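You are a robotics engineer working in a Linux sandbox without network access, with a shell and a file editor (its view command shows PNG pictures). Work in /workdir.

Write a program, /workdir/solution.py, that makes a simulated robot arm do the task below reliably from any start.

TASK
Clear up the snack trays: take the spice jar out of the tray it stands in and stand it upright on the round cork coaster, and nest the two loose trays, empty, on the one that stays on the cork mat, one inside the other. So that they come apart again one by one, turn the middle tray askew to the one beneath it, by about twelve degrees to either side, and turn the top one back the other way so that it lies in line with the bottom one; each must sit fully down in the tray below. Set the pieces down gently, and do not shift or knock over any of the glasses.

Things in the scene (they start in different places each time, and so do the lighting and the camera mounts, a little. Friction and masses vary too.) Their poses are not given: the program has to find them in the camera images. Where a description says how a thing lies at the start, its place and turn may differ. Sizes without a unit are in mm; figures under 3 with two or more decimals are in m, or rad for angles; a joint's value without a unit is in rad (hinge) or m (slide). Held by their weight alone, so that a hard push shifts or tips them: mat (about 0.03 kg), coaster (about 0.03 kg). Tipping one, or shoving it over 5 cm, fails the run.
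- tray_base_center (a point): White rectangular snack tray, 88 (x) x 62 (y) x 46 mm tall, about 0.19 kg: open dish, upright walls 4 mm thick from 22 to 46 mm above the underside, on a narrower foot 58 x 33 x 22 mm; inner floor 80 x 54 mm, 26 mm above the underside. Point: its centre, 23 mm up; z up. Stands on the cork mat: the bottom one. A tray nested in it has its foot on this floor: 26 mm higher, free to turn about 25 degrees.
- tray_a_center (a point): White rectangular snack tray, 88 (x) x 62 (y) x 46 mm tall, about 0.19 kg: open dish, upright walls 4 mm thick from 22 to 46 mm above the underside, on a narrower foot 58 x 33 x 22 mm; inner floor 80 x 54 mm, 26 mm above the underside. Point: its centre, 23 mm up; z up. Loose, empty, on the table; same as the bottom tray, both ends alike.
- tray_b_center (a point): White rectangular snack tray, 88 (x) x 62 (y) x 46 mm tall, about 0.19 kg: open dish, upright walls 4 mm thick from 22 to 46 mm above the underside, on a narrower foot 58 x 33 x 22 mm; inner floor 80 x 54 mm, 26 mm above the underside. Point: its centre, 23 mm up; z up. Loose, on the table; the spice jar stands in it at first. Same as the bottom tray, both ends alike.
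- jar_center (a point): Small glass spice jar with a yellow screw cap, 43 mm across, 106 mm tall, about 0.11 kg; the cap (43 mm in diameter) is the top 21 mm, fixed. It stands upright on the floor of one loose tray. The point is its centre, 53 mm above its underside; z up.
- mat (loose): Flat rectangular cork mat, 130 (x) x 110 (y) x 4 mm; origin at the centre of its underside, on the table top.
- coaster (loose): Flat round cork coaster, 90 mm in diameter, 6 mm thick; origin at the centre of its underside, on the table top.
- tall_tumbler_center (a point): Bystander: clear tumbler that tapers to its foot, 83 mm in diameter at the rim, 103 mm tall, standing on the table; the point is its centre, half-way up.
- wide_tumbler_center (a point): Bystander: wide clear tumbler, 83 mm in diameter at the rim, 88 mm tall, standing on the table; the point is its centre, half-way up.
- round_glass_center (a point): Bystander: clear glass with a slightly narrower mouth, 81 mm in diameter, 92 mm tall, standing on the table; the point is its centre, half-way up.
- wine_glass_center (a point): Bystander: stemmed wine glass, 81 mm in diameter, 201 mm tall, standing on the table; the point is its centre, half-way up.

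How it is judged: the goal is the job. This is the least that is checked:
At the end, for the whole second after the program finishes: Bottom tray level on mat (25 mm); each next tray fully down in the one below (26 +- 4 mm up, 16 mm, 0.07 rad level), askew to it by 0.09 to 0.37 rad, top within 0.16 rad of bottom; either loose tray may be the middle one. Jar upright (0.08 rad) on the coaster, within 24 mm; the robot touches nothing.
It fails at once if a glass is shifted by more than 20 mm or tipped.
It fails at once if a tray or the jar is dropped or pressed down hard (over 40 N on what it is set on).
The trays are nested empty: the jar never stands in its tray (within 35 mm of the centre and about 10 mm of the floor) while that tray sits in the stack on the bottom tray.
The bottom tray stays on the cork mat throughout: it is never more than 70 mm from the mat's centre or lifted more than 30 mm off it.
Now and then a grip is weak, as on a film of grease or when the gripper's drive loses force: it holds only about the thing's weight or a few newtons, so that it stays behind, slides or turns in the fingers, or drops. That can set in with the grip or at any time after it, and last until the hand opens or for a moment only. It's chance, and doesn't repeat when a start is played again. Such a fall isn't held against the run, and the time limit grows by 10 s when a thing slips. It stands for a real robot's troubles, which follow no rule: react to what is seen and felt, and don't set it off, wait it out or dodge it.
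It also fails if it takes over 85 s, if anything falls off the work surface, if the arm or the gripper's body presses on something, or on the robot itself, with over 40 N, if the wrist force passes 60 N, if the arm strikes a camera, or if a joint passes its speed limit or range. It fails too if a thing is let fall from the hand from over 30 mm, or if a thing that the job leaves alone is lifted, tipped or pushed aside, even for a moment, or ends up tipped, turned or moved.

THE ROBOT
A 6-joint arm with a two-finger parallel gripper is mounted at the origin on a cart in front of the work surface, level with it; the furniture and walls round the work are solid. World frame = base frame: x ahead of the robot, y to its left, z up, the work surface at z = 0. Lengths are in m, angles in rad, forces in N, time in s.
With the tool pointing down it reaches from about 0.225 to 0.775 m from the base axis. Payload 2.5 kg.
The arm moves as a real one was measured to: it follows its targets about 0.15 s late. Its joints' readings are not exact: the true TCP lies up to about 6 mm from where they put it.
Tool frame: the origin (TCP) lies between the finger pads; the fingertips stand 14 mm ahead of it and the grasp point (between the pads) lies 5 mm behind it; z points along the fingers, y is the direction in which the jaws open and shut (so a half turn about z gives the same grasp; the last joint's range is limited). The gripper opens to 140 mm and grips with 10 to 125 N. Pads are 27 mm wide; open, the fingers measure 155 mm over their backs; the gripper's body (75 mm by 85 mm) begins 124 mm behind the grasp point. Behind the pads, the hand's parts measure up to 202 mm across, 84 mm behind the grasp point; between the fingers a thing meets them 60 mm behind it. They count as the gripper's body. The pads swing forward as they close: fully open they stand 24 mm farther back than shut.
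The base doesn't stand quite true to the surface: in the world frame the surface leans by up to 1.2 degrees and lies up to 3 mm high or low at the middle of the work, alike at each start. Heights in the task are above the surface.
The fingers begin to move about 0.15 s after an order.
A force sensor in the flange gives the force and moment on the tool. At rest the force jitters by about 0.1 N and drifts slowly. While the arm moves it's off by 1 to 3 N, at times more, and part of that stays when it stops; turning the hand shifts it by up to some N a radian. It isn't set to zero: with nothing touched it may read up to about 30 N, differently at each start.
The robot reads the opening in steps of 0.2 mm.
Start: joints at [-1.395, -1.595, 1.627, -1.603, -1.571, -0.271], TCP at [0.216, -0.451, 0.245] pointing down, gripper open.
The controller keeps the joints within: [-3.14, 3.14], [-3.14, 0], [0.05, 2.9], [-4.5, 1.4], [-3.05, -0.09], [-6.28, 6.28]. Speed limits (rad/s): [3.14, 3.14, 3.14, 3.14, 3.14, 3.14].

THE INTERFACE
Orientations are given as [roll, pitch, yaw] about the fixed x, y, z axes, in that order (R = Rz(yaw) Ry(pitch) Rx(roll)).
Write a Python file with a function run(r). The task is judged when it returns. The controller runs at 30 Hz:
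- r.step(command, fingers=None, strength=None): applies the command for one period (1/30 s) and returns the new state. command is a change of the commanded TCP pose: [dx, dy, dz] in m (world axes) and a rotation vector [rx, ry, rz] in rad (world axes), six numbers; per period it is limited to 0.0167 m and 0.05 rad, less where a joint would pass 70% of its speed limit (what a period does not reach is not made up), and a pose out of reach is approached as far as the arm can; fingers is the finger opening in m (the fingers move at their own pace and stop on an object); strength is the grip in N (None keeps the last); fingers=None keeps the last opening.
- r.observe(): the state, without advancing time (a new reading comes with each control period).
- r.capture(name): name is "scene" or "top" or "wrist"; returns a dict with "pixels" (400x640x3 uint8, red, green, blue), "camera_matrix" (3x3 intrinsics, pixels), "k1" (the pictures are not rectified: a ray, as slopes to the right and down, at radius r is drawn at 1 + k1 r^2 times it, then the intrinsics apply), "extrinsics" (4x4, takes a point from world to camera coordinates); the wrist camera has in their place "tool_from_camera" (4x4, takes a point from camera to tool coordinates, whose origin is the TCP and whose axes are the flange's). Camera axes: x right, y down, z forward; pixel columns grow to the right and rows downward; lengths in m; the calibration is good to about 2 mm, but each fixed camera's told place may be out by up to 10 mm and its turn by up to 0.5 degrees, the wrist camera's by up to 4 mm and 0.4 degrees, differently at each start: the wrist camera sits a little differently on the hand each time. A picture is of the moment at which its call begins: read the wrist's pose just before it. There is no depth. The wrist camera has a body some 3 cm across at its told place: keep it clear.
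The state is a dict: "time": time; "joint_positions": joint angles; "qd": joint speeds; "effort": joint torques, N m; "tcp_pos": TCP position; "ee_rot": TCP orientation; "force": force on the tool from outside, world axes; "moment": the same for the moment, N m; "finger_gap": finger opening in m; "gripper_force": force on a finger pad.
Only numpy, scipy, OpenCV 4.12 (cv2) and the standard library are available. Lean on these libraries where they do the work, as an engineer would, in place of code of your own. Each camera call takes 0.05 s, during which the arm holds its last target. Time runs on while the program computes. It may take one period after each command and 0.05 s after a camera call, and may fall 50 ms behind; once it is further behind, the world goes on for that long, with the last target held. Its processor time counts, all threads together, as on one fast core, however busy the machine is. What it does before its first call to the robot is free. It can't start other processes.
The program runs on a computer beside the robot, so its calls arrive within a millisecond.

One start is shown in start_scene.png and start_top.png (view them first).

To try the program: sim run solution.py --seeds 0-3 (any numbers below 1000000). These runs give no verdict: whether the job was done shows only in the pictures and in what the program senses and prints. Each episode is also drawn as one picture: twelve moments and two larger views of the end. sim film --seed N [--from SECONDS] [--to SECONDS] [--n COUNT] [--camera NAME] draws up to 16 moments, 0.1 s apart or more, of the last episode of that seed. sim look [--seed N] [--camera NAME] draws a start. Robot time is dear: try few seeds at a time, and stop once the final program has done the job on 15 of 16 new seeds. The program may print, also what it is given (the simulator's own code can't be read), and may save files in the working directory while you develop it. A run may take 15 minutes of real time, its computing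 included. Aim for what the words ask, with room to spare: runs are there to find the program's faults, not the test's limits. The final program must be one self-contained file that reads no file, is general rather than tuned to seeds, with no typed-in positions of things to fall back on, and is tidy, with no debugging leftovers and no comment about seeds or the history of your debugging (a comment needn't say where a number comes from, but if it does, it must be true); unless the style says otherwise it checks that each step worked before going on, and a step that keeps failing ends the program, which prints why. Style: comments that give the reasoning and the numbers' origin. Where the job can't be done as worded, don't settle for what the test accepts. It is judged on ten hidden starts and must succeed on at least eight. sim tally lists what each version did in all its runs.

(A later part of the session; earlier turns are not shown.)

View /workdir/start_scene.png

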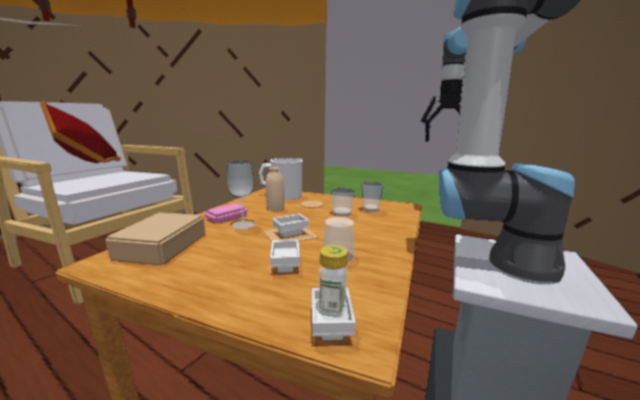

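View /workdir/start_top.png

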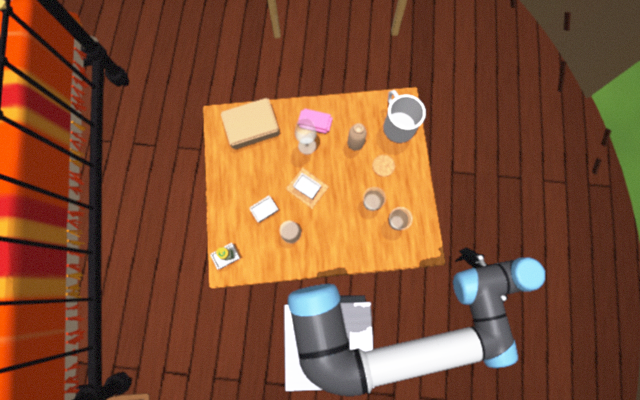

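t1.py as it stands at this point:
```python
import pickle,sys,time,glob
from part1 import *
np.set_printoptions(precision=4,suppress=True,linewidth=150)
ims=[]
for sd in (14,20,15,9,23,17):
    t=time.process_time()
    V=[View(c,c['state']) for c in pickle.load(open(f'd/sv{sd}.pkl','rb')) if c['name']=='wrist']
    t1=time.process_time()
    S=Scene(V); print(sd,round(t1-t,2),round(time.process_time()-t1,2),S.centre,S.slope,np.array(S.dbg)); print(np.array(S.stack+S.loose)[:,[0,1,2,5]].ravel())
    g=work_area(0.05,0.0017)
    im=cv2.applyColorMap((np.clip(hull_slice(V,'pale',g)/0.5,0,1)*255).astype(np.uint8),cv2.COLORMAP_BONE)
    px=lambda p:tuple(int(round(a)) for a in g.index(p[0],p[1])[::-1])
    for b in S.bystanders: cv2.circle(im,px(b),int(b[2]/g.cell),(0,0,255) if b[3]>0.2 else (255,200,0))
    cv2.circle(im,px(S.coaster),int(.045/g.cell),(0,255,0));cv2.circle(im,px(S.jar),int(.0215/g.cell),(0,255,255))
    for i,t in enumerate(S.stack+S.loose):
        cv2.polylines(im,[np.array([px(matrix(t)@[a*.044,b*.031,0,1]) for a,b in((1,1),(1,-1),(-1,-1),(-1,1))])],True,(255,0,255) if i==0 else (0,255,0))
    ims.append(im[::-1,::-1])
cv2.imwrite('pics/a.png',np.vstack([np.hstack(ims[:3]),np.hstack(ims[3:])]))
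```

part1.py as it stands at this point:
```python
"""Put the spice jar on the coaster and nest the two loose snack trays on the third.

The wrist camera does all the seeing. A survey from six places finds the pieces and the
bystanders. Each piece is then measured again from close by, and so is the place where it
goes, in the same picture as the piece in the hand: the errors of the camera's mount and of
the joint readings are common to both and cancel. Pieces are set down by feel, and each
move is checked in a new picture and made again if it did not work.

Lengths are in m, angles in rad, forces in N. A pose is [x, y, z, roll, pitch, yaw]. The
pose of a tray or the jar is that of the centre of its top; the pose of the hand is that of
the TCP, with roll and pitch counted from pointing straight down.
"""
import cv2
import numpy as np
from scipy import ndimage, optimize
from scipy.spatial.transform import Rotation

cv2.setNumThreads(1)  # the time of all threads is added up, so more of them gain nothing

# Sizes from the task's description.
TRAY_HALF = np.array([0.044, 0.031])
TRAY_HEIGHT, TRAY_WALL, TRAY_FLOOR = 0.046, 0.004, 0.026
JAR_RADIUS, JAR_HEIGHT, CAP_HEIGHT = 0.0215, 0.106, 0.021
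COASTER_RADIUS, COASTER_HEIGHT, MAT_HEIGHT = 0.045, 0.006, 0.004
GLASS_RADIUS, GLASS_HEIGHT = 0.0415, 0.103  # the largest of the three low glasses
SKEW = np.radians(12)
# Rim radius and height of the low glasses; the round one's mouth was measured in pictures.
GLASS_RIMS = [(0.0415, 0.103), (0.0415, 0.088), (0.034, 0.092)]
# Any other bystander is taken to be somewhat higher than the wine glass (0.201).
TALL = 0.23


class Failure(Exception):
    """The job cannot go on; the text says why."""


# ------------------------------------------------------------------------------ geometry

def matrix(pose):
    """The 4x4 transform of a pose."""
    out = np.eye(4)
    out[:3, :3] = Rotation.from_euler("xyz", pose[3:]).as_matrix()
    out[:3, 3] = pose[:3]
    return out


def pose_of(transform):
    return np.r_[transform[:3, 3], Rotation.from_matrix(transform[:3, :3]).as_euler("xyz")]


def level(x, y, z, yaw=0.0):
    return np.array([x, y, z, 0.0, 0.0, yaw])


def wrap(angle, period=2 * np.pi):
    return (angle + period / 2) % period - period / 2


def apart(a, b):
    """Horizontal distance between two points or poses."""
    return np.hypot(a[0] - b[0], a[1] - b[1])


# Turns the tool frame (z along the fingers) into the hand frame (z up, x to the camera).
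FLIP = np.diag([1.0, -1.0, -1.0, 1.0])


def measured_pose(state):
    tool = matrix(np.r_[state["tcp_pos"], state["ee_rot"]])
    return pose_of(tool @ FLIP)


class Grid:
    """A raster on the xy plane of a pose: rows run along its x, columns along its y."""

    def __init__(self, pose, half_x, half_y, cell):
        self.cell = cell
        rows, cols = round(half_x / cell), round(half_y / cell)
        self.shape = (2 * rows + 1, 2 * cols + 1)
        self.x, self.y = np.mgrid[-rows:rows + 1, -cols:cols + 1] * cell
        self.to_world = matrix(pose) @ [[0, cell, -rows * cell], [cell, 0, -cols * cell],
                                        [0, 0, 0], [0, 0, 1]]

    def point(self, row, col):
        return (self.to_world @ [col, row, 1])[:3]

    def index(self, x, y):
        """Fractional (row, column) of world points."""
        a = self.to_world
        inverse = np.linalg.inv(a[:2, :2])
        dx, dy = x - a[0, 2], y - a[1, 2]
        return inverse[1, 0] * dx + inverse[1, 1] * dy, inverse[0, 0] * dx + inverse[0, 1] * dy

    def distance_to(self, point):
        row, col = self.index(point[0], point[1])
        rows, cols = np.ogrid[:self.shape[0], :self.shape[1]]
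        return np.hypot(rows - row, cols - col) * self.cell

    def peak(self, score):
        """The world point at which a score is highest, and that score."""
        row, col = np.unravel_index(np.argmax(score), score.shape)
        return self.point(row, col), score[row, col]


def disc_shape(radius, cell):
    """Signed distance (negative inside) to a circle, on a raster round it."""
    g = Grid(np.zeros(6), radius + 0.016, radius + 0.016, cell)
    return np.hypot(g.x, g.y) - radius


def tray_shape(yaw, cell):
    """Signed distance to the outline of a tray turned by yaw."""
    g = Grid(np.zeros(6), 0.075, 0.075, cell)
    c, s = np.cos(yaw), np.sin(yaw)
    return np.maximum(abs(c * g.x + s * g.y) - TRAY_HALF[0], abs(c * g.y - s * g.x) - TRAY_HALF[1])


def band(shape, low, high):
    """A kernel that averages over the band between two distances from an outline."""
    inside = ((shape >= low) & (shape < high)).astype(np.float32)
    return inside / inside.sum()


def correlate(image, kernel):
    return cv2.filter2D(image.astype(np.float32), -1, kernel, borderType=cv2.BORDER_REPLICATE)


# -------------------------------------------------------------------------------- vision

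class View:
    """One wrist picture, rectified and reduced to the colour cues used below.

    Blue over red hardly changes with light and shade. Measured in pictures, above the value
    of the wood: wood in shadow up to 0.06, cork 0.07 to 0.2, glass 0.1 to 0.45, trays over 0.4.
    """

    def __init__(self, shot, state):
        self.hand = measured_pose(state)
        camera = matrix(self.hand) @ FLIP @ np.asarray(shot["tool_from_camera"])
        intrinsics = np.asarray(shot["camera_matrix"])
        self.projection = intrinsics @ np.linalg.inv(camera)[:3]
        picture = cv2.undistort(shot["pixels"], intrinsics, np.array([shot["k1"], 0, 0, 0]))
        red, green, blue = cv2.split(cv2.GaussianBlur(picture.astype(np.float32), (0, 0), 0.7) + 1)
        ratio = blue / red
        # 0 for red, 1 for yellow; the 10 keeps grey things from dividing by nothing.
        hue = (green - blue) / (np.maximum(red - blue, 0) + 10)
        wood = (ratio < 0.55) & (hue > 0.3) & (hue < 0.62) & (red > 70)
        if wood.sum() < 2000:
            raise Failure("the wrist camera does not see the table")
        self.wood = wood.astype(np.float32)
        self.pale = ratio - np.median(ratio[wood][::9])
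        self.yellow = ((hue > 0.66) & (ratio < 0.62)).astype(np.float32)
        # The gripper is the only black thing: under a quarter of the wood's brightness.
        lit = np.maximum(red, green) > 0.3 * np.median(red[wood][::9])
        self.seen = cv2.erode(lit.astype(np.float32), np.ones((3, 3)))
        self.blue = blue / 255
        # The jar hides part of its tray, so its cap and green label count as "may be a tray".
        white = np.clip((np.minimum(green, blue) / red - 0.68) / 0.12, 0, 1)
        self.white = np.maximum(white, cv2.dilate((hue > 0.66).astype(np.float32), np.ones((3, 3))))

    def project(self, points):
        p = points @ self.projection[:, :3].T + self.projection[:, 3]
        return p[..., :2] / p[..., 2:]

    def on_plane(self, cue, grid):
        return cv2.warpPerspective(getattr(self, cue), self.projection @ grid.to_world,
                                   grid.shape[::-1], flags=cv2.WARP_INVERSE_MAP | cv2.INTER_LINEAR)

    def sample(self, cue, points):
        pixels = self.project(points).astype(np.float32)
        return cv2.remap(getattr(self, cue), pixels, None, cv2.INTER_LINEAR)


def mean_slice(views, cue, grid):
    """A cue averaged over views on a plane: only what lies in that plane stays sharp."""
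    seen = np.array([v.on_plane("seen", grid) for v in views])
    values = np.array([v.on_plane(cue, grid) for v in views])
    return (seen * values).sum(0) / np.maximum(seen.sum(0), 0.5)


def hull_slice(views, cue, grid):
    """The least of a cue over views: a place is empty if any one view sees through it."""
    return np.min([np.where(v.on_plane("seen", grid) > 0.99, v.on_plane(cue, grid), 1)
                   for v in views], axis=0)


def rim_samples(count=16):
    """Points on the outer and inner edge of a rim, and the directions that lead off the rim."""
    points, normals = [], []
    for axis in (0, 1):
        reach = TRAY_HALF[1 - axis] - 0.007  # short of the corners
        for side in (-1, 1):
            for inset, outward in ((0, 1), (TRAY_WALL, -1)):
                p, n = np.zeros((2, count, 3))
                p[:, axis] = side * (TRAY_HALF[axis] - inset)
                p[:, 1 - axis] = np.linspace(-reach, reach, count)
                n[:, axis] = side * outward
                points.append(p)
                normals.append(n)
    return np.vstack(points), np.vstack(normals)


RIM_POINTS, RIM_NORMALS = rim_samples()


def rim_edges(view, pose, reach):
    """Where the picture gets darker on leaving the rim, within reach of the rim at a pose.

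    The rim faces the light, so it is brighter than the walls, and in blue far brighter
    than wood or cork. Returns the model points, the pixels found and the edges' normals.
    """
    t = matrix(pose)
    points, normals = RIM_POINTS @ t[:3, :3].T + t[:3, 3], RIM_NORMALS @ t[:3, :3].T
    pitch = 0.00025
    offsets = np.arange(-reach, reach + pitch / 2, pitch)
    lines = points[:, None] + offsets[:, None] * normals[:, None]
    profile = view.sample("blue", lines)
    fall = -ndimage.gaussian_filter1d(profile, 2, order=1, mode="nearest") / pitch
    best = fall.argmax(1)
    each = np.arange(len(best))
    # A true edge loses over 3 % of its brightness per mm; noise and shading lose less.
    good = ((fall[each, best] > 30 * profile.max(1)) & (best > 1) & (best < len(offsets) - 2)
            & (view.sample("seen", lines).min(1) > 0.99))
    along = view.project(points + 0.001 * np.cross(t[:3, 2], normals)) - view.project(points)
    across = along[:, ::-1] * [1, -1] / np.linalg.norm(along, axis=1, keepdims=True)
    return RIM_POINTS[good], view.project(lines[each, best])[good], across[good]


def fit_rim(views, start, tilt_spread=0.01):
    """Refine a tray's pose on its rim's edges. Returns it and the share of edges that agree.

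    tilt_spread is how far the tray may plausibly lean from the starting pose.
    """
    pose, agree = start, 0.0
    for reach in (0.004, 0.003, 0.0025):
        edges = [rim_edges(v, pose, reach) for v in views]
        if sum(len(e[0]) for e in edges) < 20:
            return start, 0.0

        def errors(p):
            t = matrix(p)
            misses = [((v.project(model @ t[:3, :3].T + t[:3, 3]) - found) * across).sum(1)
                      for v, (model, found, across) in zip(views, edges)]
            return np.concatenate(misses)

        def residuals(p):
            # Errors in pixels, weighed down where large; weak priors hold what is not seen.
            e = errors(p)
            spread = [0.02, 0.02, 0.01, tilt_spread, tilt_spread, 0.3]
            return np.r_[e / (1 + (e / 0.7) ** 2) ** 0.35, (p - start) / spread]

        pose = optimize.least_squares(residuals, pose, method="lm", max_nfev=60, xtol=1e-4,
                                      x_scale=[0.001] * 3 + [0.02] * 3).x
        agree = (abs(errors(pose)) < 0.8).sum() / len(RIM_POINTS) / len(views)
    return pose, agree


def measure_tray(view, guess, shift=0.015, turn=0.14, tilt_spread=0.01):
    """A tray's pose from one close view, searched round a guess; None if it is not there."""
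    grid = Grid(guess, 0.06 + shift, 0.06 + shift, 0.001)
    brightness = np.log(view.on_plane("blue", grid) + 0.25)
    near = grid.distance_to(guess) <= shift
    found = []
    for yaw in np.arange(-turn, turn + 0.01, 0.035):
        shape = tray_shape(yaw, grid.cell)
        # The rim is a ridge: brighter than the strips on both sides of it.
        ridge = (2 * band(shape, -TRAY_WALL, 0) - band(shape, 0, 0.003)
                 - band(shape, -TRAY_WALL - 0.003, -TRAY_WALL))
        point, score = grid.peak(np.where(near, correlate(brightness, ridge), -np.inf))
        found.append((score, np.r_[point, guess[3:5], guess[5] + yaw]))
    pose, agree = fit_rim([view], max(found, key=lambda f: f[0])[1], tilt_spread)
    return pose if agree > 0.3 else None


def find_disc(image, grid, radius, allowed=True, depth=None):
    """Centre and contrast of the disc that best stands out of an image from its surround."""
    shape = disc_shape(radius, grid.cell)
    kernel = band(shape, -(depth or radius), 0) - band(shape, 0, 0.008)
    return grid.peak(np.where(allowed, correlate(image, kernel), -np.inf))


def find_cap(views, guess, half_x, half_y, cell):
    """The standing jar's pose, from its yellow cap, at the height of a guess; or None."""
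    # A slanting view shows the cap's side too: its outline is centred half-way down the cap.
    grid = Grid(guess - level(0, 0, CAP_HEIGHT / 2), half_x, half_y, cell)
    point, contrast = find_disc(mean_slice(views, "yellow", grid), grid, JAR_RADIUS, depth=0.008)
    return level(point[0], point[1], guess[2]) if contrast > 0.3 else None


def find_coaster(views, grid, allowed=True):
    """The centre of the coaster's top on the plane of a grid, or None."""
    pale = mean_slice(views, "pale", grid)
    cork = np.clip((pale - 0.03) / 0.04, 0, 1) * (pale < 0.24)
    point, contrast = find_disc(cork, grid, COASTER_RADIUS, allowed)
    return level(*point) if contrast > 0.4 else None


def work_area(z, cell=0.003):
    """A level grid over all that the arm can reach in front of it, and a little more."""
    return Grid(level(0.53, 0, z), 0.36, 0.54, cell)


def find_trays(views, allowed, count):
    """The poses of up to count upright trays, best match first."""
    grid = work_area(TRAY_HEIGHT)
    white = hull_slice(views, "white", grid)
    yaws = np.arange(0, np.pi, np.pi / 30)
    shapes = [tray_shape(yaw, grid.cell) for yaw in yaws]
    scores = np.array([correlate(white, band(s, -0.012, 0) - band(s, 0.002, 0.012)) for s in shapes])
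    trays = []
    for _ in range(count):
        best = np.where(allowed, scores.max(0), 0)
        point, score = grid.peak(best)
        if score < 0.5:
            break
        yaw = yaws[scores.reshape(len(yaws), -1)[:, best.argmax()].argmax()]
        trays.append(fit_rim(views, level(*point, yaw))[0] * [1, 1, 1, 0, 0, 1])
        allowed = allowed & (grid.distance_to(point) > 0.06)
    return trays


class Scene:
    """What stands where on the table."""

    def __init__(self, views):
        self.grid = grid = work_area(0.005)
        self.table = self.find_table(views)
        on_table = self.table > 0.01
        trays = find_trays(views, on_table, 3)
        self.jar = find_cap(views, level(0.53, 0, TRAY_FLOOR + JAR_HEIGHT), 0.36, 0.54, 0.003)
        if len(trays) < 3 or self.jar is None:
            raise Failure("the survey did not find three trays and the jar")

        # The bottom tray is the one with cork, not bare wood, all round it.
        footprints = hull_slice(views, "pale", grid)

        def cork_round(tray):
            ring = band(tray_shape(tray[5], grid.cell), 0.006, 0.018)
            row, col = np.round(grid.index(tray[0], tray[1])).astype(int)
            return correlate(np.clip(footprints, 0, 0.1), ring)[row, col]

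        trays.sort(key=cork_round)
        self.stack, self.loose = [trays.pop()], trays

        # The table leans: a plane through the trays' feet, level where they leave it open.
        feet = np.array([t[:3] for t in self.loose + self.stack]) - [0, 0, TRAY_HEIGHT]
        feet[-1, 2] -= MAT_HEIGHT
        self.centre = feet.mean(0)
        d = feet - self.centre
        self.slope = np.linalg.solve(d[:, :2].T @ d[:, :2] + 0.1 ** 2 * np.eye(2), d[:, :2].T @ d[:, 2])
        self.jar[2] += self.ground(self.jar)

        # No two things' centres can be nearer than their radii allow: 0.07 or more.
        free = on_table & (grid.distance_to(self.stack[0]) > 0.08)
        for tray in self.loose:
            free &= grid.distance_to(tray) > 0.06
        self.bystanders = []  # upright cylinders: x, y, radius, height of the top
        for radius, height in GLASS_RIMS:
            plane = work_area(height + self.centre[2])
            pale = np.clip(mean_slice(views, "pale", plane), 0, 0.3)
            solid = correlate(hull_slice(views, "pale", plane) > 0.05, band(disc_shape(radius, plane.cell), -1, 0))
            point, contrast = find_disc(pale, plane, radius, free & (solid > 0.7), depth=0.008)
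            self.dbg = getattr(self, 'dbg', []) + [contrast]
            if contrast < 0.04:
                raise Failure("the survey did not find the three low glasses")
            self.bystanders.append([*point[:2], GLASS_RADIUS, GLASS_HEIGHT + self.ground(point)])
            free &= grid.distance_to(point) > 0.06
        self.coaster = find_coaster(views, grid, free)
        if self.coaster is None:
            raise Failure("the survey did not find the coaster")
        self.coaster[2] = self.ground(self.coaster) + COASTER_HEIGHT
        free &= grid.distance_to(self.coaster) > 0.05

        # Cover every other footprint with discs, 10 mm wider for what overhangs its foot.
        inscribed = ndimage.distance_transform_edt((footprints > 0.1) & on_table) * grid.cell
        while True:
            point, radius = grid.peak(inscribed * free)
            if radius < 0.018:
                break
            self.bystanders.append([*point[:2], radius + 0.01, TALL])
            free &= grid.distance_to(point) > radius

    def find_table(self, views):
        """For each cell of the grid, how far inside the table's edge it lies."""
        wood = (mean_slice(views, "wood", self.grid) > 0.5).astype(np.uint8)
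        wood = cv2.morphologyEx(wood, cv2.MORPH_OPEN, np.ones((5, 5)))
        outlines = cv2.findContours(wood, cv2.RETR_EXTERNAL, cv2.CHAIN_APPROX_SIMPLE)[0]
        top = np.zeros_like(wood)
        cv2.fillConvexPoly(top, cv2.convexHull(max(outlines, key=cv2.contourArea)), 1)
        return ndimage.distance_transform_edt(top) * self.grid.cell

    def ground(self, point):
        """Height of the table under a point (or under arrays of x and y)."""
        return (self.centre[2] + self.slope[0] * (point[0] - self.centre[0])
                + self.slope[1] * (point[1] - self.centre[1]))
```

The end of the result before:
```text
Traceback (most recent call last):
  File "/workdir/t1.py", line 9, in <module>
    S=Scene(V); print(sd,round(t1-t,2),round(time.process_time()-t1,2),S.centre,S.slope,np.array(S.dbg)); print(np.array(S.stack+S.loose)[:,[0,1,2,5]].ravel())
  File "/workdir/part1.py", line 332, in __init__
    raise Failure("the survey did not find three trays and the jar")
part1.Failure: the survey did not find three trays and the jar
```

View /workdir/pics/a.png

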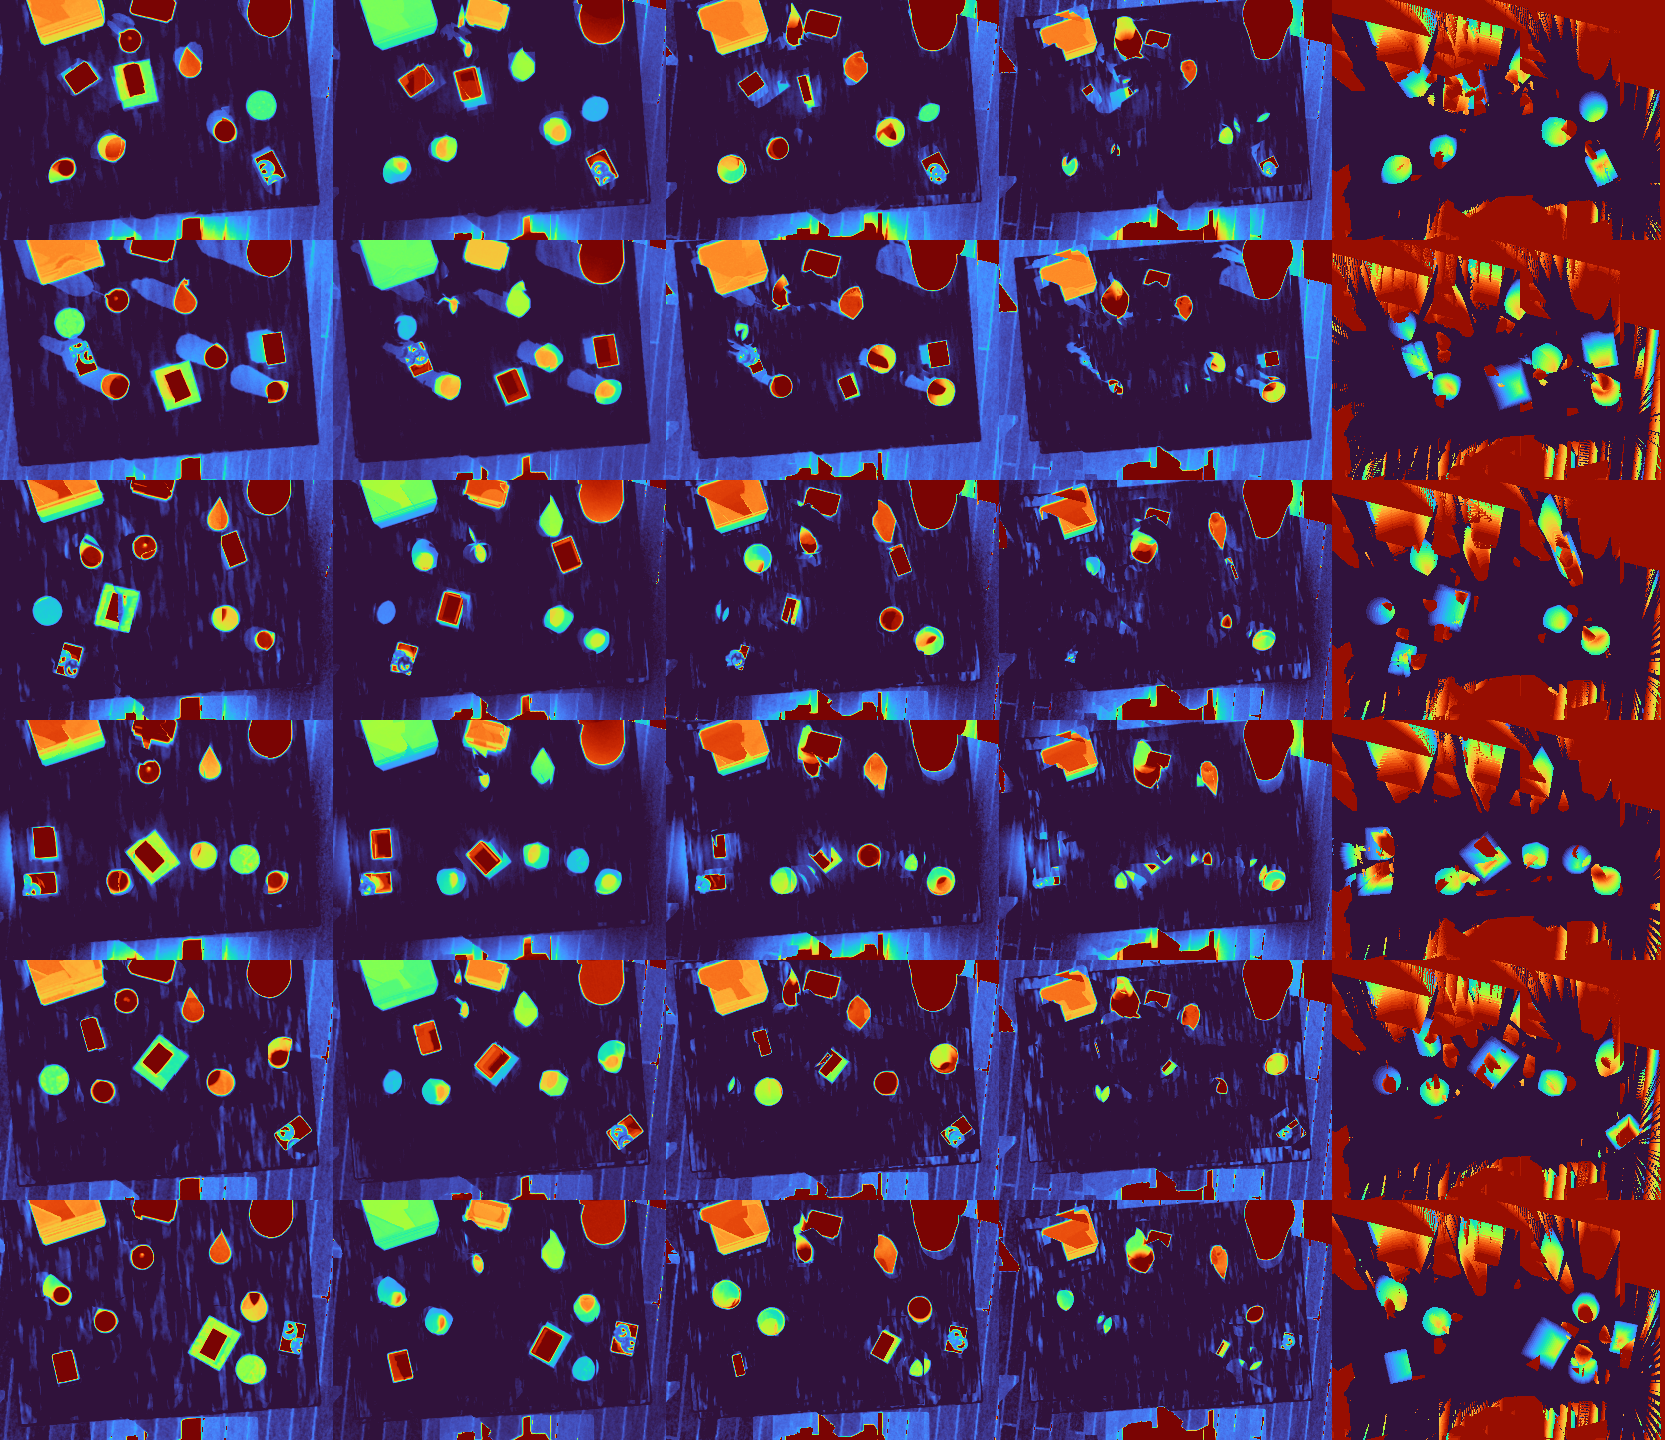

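```bash
cd /workdir; cat > t2.py <<'E'
import pickle,sys,time,glob
from part1 import *
rows=[]
for sd in (14,20,15,9,23,17):
    V=[View(c,c['state']) for c in pickle.load(open(f'd/sv{sd}.pkl','rb')) if c['name']=='wrist']
    rows.append(np.hstack([mean_slice(V,'wood',work_area(0)),hull_slice(V,'white',work_area(.046)),mean_slice(V,'white',work_area(.046)),mean_slice(V,'yellow',work_area(.122)),mean_slice(V,'pale',work_area(.092))*2.5]))
cv2.imwrite('pics/a.png',np.clip(np.vstack(rows),0,1)*255)
E
python3 t2.py
```

View /workdir/pics/a.png

```text
[ WARN:0@2.057] global loadsave.cpp:1063 imwrite_ Unsupported depth image for selected encoder is fallbacked to CV_8U.
```

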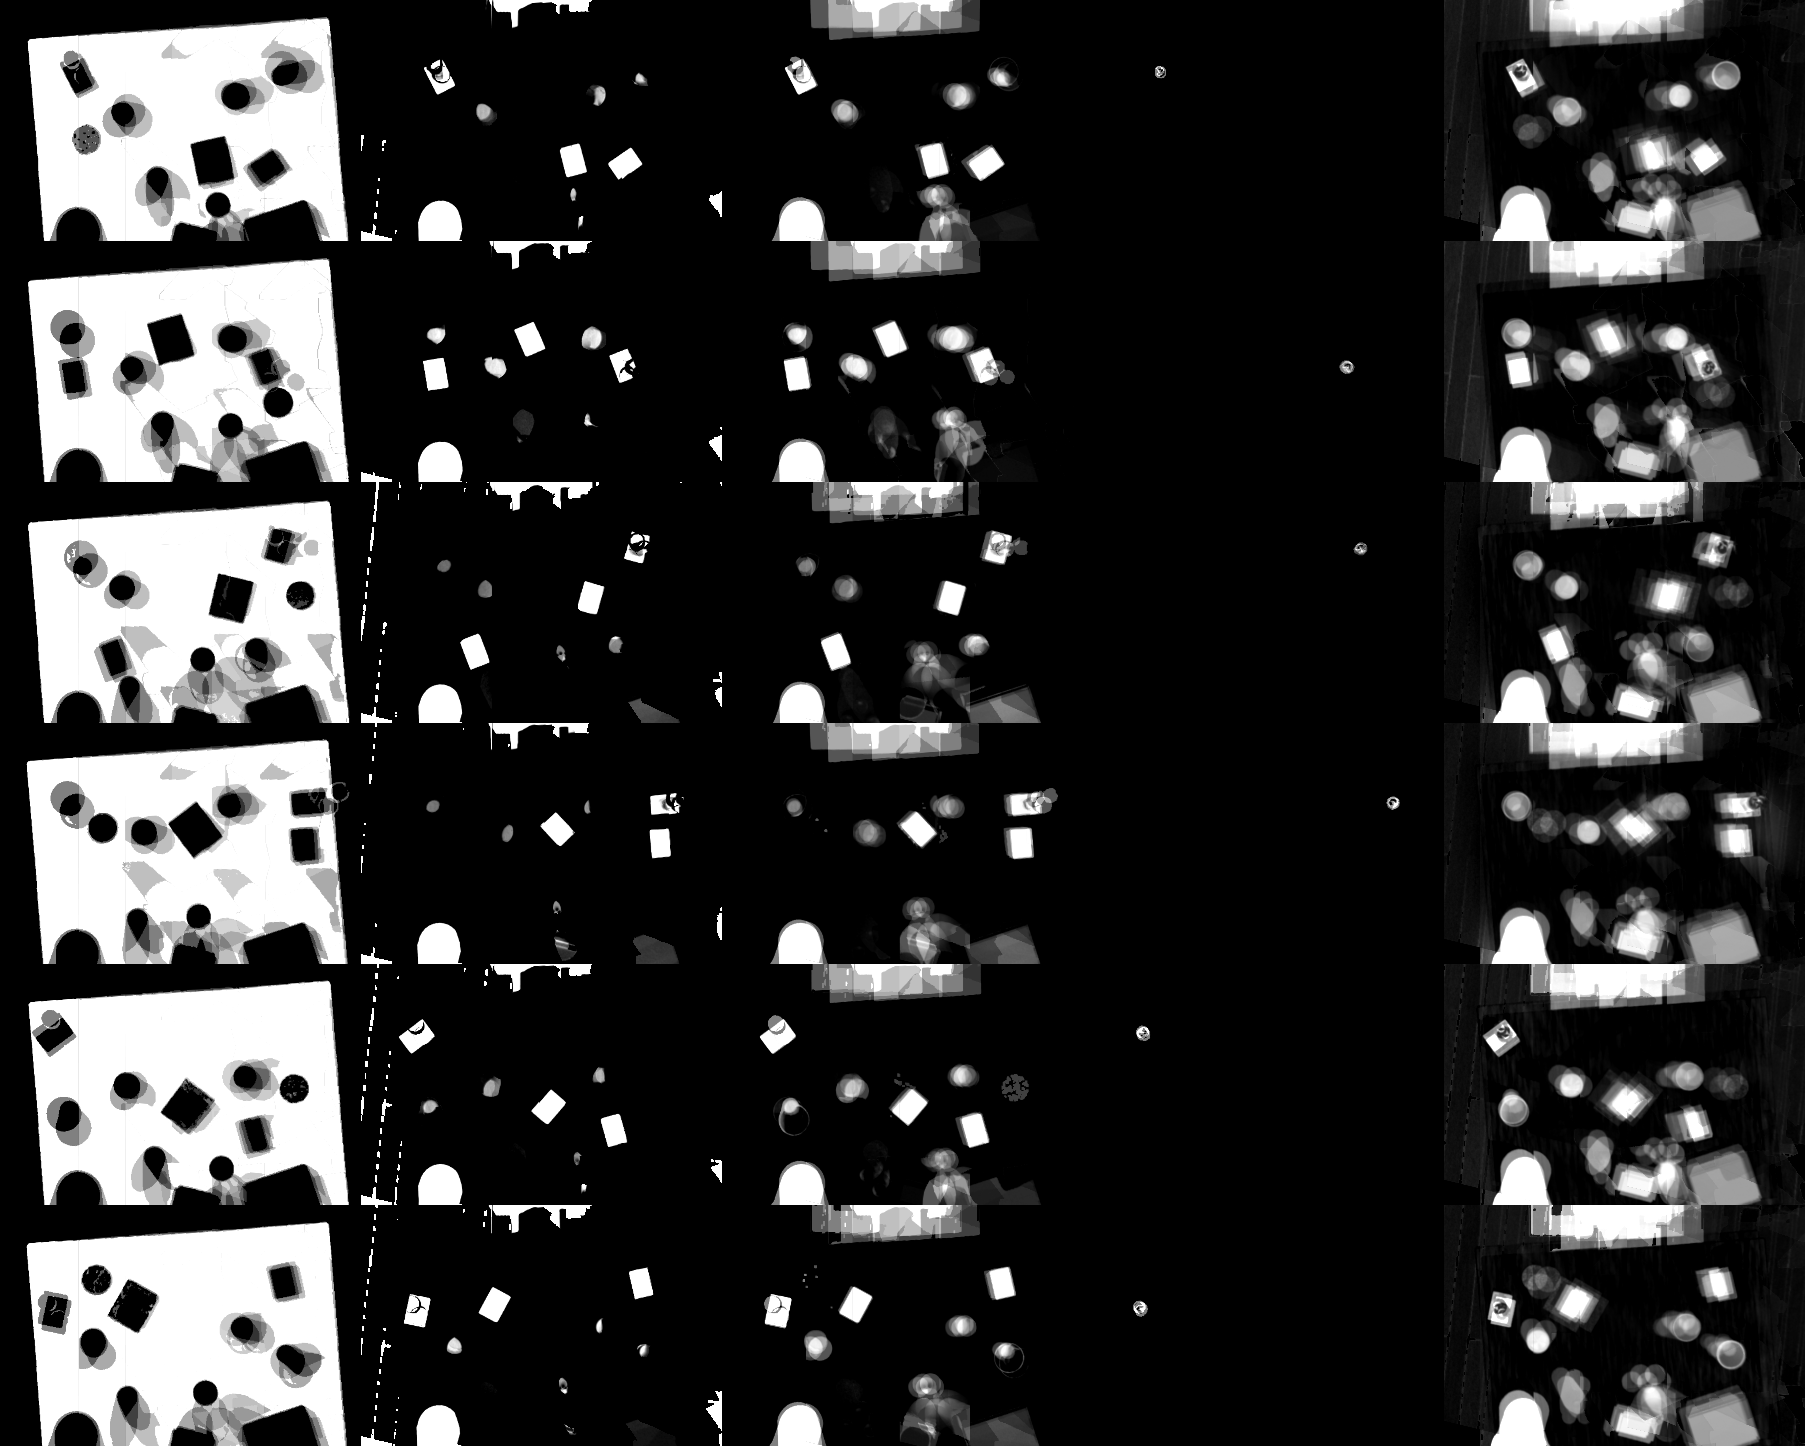

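```bash
cd /workdir; cat > t3.py <<'E'
import pickle,sys,time,glob
from part1 import *
rows=[]
cm=lambda x,a,b:cv2.applyColorMap((np.clip((x-a)/(b-a),0,1)*255).astype(np.uint8),cv2.COLORMAP_TURBO)
for sd in (14,20,15,9,23,17):
    C=[c for c in pickle.load(open(f'd/sv{sd}.pkl','rb')) if c['name']=='wrist']
    V=[View(c,c['state']) for c in C]
    g=work_area(.122);p,_=g.peak(cv2.blur(mean_slice(V,'yellow',g),(9,9)))
    row=[]
    for c,v in zip(C,V):
        u=v.project(p).astype(int)
        im=cv2.undistort(c['pixels'],c['camera_matrix'],np.array([c['k1'],0,0,0]))
        r,gr,b=cv2.split(cv2.GaussianBlur(im.astype(np.float32),(0,0),.7)+1); e=(2*gr-r-b)/r
        print(np.percentile(e[v.wood>0],[50,99.9]).round(2),end='')
        if 40<u[0]<600 and 40<u[1]<300 and len(row)<2:
            s=np.s_[u[1]-40:u[1]+40,u[0]-40:u[0]+40]
            row.append(cv2.resize(np.hstack([im[s][...,::-1],cm(e[s],-0.1,0.4)]),None,fx=3,fy=3))
    print();rows.append(np.hstack((row*2)[:2]))
cv2.imwrite('pics/a.png',np.vstack(rows))
E
python3 t3.py
```

View /workdir/pics/a.png

```text
[-0.09  0.02][-0.1   0.15][-0.1  -0.02][-0.1  -0.04][-0.09 -0.01][-0.08  0.03]
[-0.09 -0.05][-0.09 -0.06][-0.09  0.17][-0.09  0.16][-0.08  0.04][-0.06  0.01]
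[-0.04  0.09][-0.1  -0.05][-0.1   0.13][-0.1   0.05][-0.05  0.1 ][-0.02  0.16]
[-0.05  0.03][-0.1  -0.03][-0.1  -0.02][-0.1   0.12][-0.06  0.07][-0.03  0.16]
[-0.03  0.12][-0.1   0.16][-0.1   0.02][-0.11  0.03][-0.09  0.03][-0.05  0.12]
[-0.04  0.07][-0.11  0.12][-0.09 -0.  ][-0.1  -0.02][-0.04  0.07][-0.    0.15]
```

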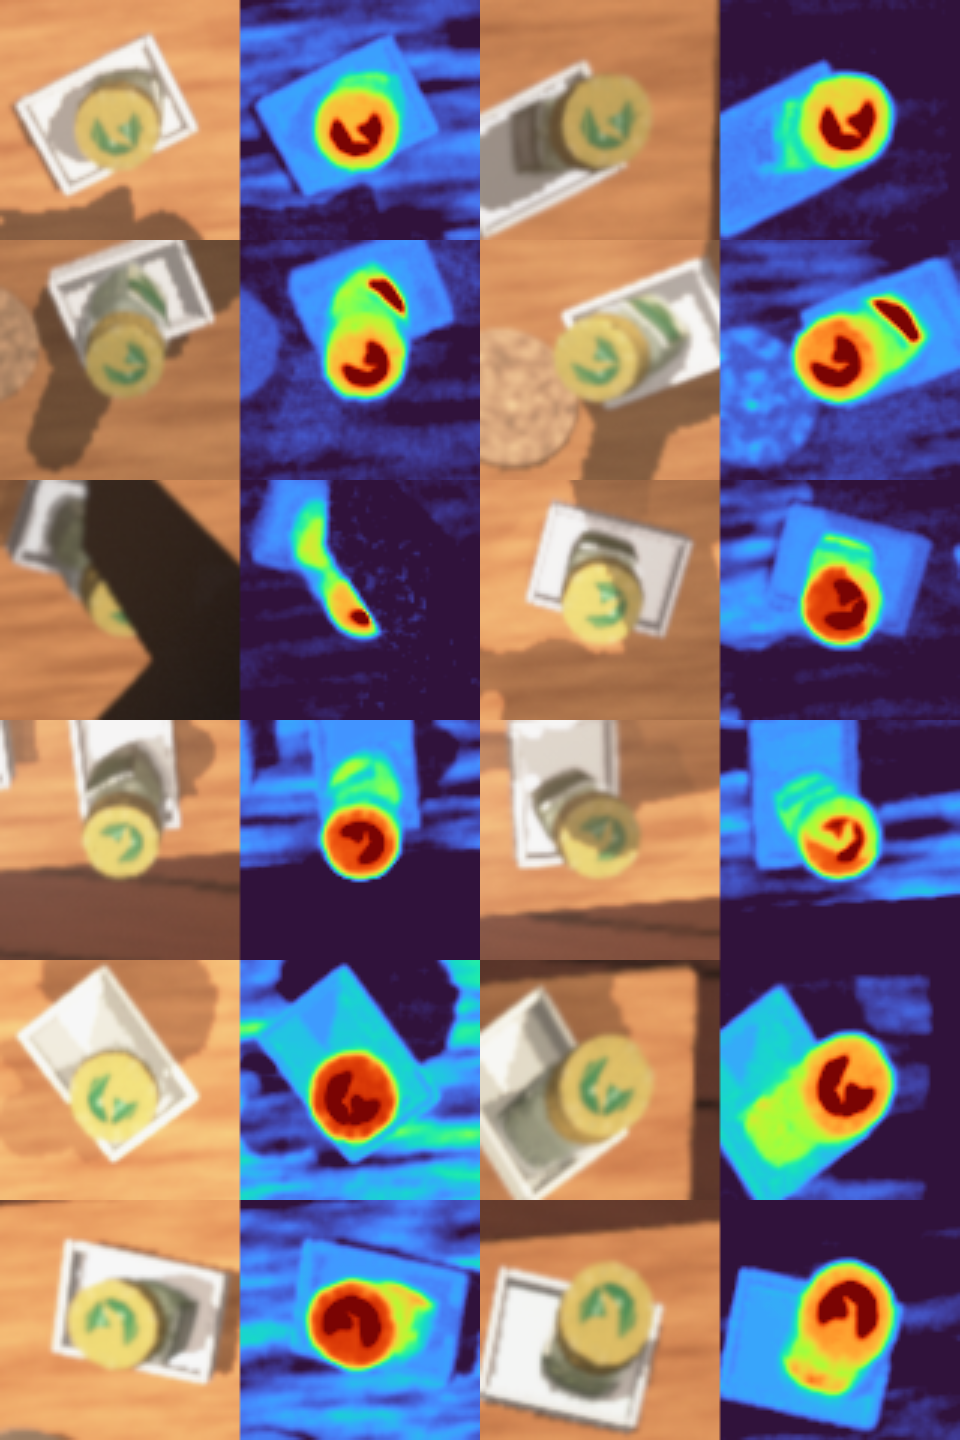

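```bash
cd /workdir; python3 - <<'E'
s=open('part1.py').read()
s=s.replace("""        self.yellow = ((hue > 0.66) & (ratio < 0.62)).astype(np.float32)
""","""        # Excess of green, above the wood's: trays and cork about 0.1, the cap's top over 0.35.
        excess = (2 * green - red - blue) / red
        excess -= np.median(excess[wood][::9])
        self.yellow = np.clip((excess - 0.18) / 0.17, 0, 1)
""")
s=s.replace("cv2.dilate((hue > 0.66).astype(np.float32), np.ones((3, 3)))","cv2.dilate((excess > 0.2).astype(np.float32), np.ones((3, 3)))")
s=s.replace("""    # A slanting view shows the cap's side too: its outline is centred half-way down the cap.
    grid = Grid(guess - level(0, 0, CAP_HEIGHT / 2), half_x, half_y, cell)
""","""    grid = Grid(guess, half_x, half_y, cell)
""")
open('part1.py','w').write(s)
E
python3 t1.py
```

View /workdir/pics/a.png

```text
14 0.12 1.8 [ 0.5712  0.0143 -0.0003] [-0.0096 -0.0071] [0.1368 0.1292 0.1525]
[ 0.6529  0.0962  0.0474  0.2567  0.3982 -0.3056  0.05    0.4662  0.6624  0.2524  0.0437  2.1847]
20 0.38 1.65 [ 0.5243 -0.0352  0.0016] [ 0.0097 -0.017 ] [0.1875 0.1296 0.1197]
[ 0.4634 -0.0351  0.05    0.4124  0.5428  0.247   0.0432  0.3728  0.5668 -0.3175  0.0536  0.1764]
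15 0.1 1.68 [0.5195 0.0788 0.0005] [ 0.0064 -0.023 ] [0.1505 0.1075 0.0689]
[ 0.5174  0.1474  0.0475  2.863   0.3638  0.2889  0.0411  2.8706  0.6774 -0.2     0.0547  0.363 ]
9 0.1 1.58 [ 0.4771  0.2613 -0.0065] [ 0.004 -0.014] [0.1301 0.101  0.1495]
[0.4884 0.0495 0.0469 0.7514 0.4116 0.3734 0.0372 1.644  0.5313 0.361  0.0383 0.0873]
23 0.08 1.55 [ 0.5509 -0.0442  0.0026] [-0.007  -0.0102] [0.1515 0.128  0.1509]
[ 0.5974  0.0228  0.0507  2.4259  0.3858 -0.3735  0.0536  2.1995  0.6694  0.2181  0.0456  0.275 ]
17 0.11 1.59 [ 0.4524 -0.0705  0.0021] [ 0.0014 -0.0197] [0.1348 0.1172 0.0727]
[ 0.4678 -0.1404  0.0524  2.6457  0.4029  0.3013  0.0408  0.2269  0.4864 -0.3725  0.055   2.9347]
```

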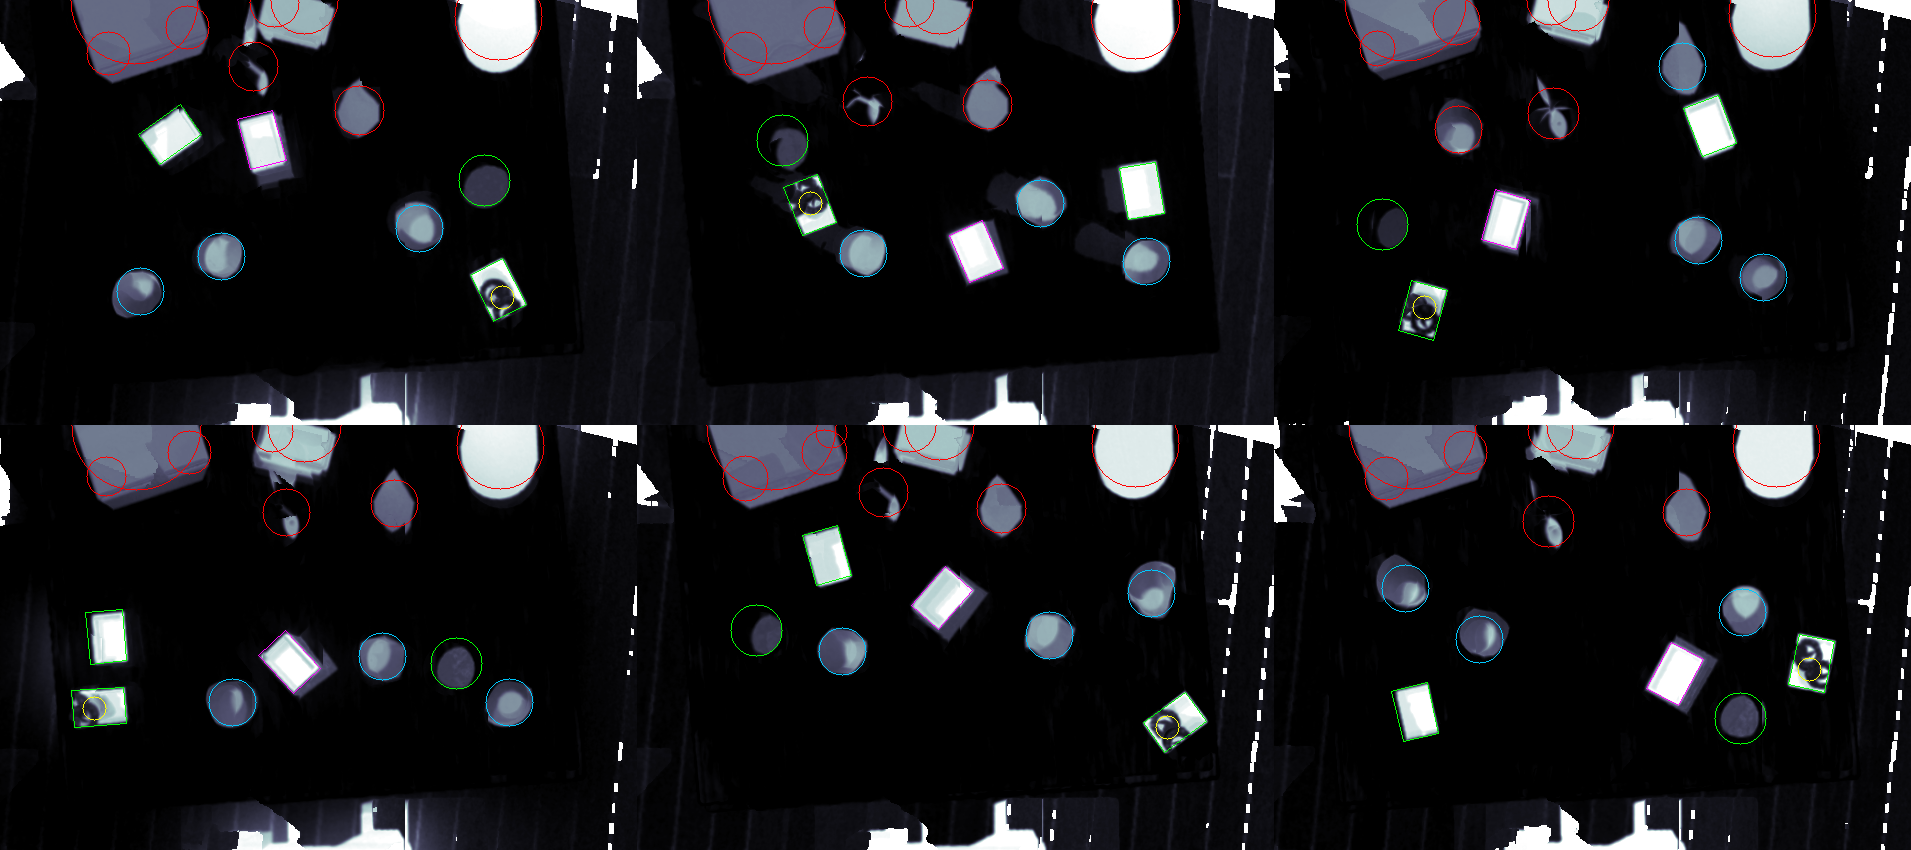

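```bash
cd /workdir; cat > t4.py <<'E'
import pickle,sys,time,glob
from part1 import *
import cProfile,pstats
np.set_printoptions(precision=3,suppress=True,linewidth=170)
for sd in (14,20,15,9,23,17):
    V=[View(c,c['state']) for c in pickle.load(open(f'd/sv{sd}.pkl','rb')) if c['name']=='wrist']
    if sd==14:
        pr=cProfile.Profile();pr.enable();S=Scene(V);pr.disable();pstats.Stats(pr).sort_stats('cumtime').print_stats(12)
    S=Scene(V)
    for mode in (0,1):
      sc=[]
      for r,h in ((.0415,.103),(.0415,.088),(.036,.092),(.034,.092),(.032,.092)):
        g=Grid([.53,0,S.ground([.53,0])+h,S.slope[1],-S.slope[0],0],.36,.54,.003)
        p=np.clip(mean_slice(V,'pale',g),0,.5)
        if mode==0:
            sh=disc_shape(r,g.cell); sc.append(correlate(p,band(sh,-.004,0)-band(sh,0.001,.005)))
        else:
            sh=disc_shape(r,g.cell); k=Grid(np.zeros(6),r+.016,r+.016,g.cell); a=np.arctan2(k.y,k.x)
            q=[correlate(p,band(np.where(abs(wrap(a-t))<np.pi/4,sh,1),-.004,0)-band(np.where(abs(wrap(a-t))<np.pi/4,sh,1),.001,.005)) for t in np.arange(4)*np.pi/2]
            sc.append(np.mean(np.sqrt(np.clip(q,0,1)),0)**2)
      sc=np.array(sc); free=S.table>.01
      for t in S.stack+S.loose: free&=g.distance_to(t)>.06
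      o=[]
      for i in range(5):
        b=sc.max(0)*free; p,s=g.peak(b); o.append(f"({p[0]:.2f},{p[1]:.2f}) {s:.3f} k{sc.reshape(5,-1)[:,b.argmax()].argmax()}"); free&=g.distance_to(p)>.06
      print(sd,mode,o)
E
python3 t4.py
```

```text
         52087 function calls (51991 primitive calls) in 2.155 seconds

   Ordered by: cumulative time
   List reduced from 252 to 12 due to restriction <12>

   ncalls  tottime  percall  cumtime  percall filename:lineno(function)
        1    0.004    0.004    2.155    2.155 /workdir/part1.py:327(__init__)
       41    0.001    0.000    1.528    0.037 /workdir/part1.py:124(correlate)
       41    1.525    0.037    1.525    0.037 {filter2D}
        1    0.002    0.002    1.483    1.483 /workdir/part1.py:305(find_trays)
      132    0.004    0.000    0.216    0.002 /workdir/part1.py:168(on_plane)
      132    0.212    0.002    0.212    0.002 {warpPerspective}
        3    0.001    0.000    0.203    0.068 /workdir/part1.py:232(fit_rim)
        5    0.001    0.000    0.175    0.035 /workdir/part1.py:278(find_disc)
        6    0.008    0.001    0.143    0.024 /workdir/part1.py:177(mean_slice)
        1    0.000    0.000    0.114    0.114 {method 'sort' of 'list' objects}


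14 0 ['(0.39,0.30) 0.130 k0', '(0.45,0.16) 0.126 k4', '(0.50,-0.17) 0.114 k1', '(0.89,-0.36) 0.077 k2', '(0.70,-0.07) 0.066 k2']
14 1 ['(0.39,0.30) 0.128 k0', '(0.46,0.17) 0.126 k3', '(0.50,-0.17) 0.113 k1', '(0.70,-0.07) 0.064 k2', '(0.81,0.01) 0.054 k0']
20 0 ['(0.45,-0.32) 0.199 k0', '(0.46,0.16) 0.127 k3', '(0.54,-0.14) 0.115 k1', '(0.89,-0.36) 0.078 k2', '(0.73,0.16) 0.067 k0']
20 1 ['(0.45,-0.32) 0.198 k0', '(0.46,0.16) 0.126 k3', '(0.54,-0.14) 0.112 k1', '(0.73,0.16) 0.065 k0', '(0.71,-0.05) 0.061 k2']
15 0 ['(0.42,-0.29) 0.159 k0', '(0.48,-0.17) 0.135 k3', '(0.67,0.22) 0.079 k1', '(0.84,0.02) 0.078 k1', '(0.89,-0.36) 0.076 k2']
15 1 ['(0.42,-0.29) 0.158 k0', '(0.48,-0.17) 0.136 k3', '(0.67,0.22) 0.078 k1', '(0.84,0.02) 0.071 k1', '(0.78,-0.15) 0.061 k2']
9 0 ['(0.42,-0.32) 0.165 k0', '(0.49,-0.11) 0.130 k3', '(0.42,0.15) 0.092 k1', '(0.88,-0.36) 0.072 k2', '(0.82,0.02) 0.061 k0']
9 1 ['(0.42,-0.32) 0.165 k0', '(0.49,-0.11) 0.131 k3', '(0.42,0.15) 0.085 k1', '(0.75,-0.13) 0.058 k2', '(0.41,0.31) 0.053 k4']
23 0 ['(0.60,-0.33) 0.172 k0', '(0.53,-0.16) 0.156 k3', '(0.51,0.19) 0.120 k1', '(0.88,-0.36) 0.084 k2', '(0.75,-0.08) 0.073 k2']
23 1 ['(0.60,-0.33) 0.168 k0', '(0.53,-0.16) 0.155 k3', '(0.51,0.19) 0.118 k1', '(0.75,-0.08) 0.069 k2', '(0.82,0.02) 0.063 k0']
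17 0 ['(0.57,-0.26) 0.179 k3', '(0.62,0.32) 0.155 k0', '(0.54,0.19) 0.107 k1', '(0.88,-0.36) 0.085 k2', '(0.83,0.01) 0.071 k1']
17 1 ['(0.57,-0.26) 0.178 k3', '(0.62,0.32) 0.155 k0', '(0.54,0.19) 0.103 k1', '(0.82,0.01) 0.066 k2', '(0.74,-0.16) 0.061 k2']
```

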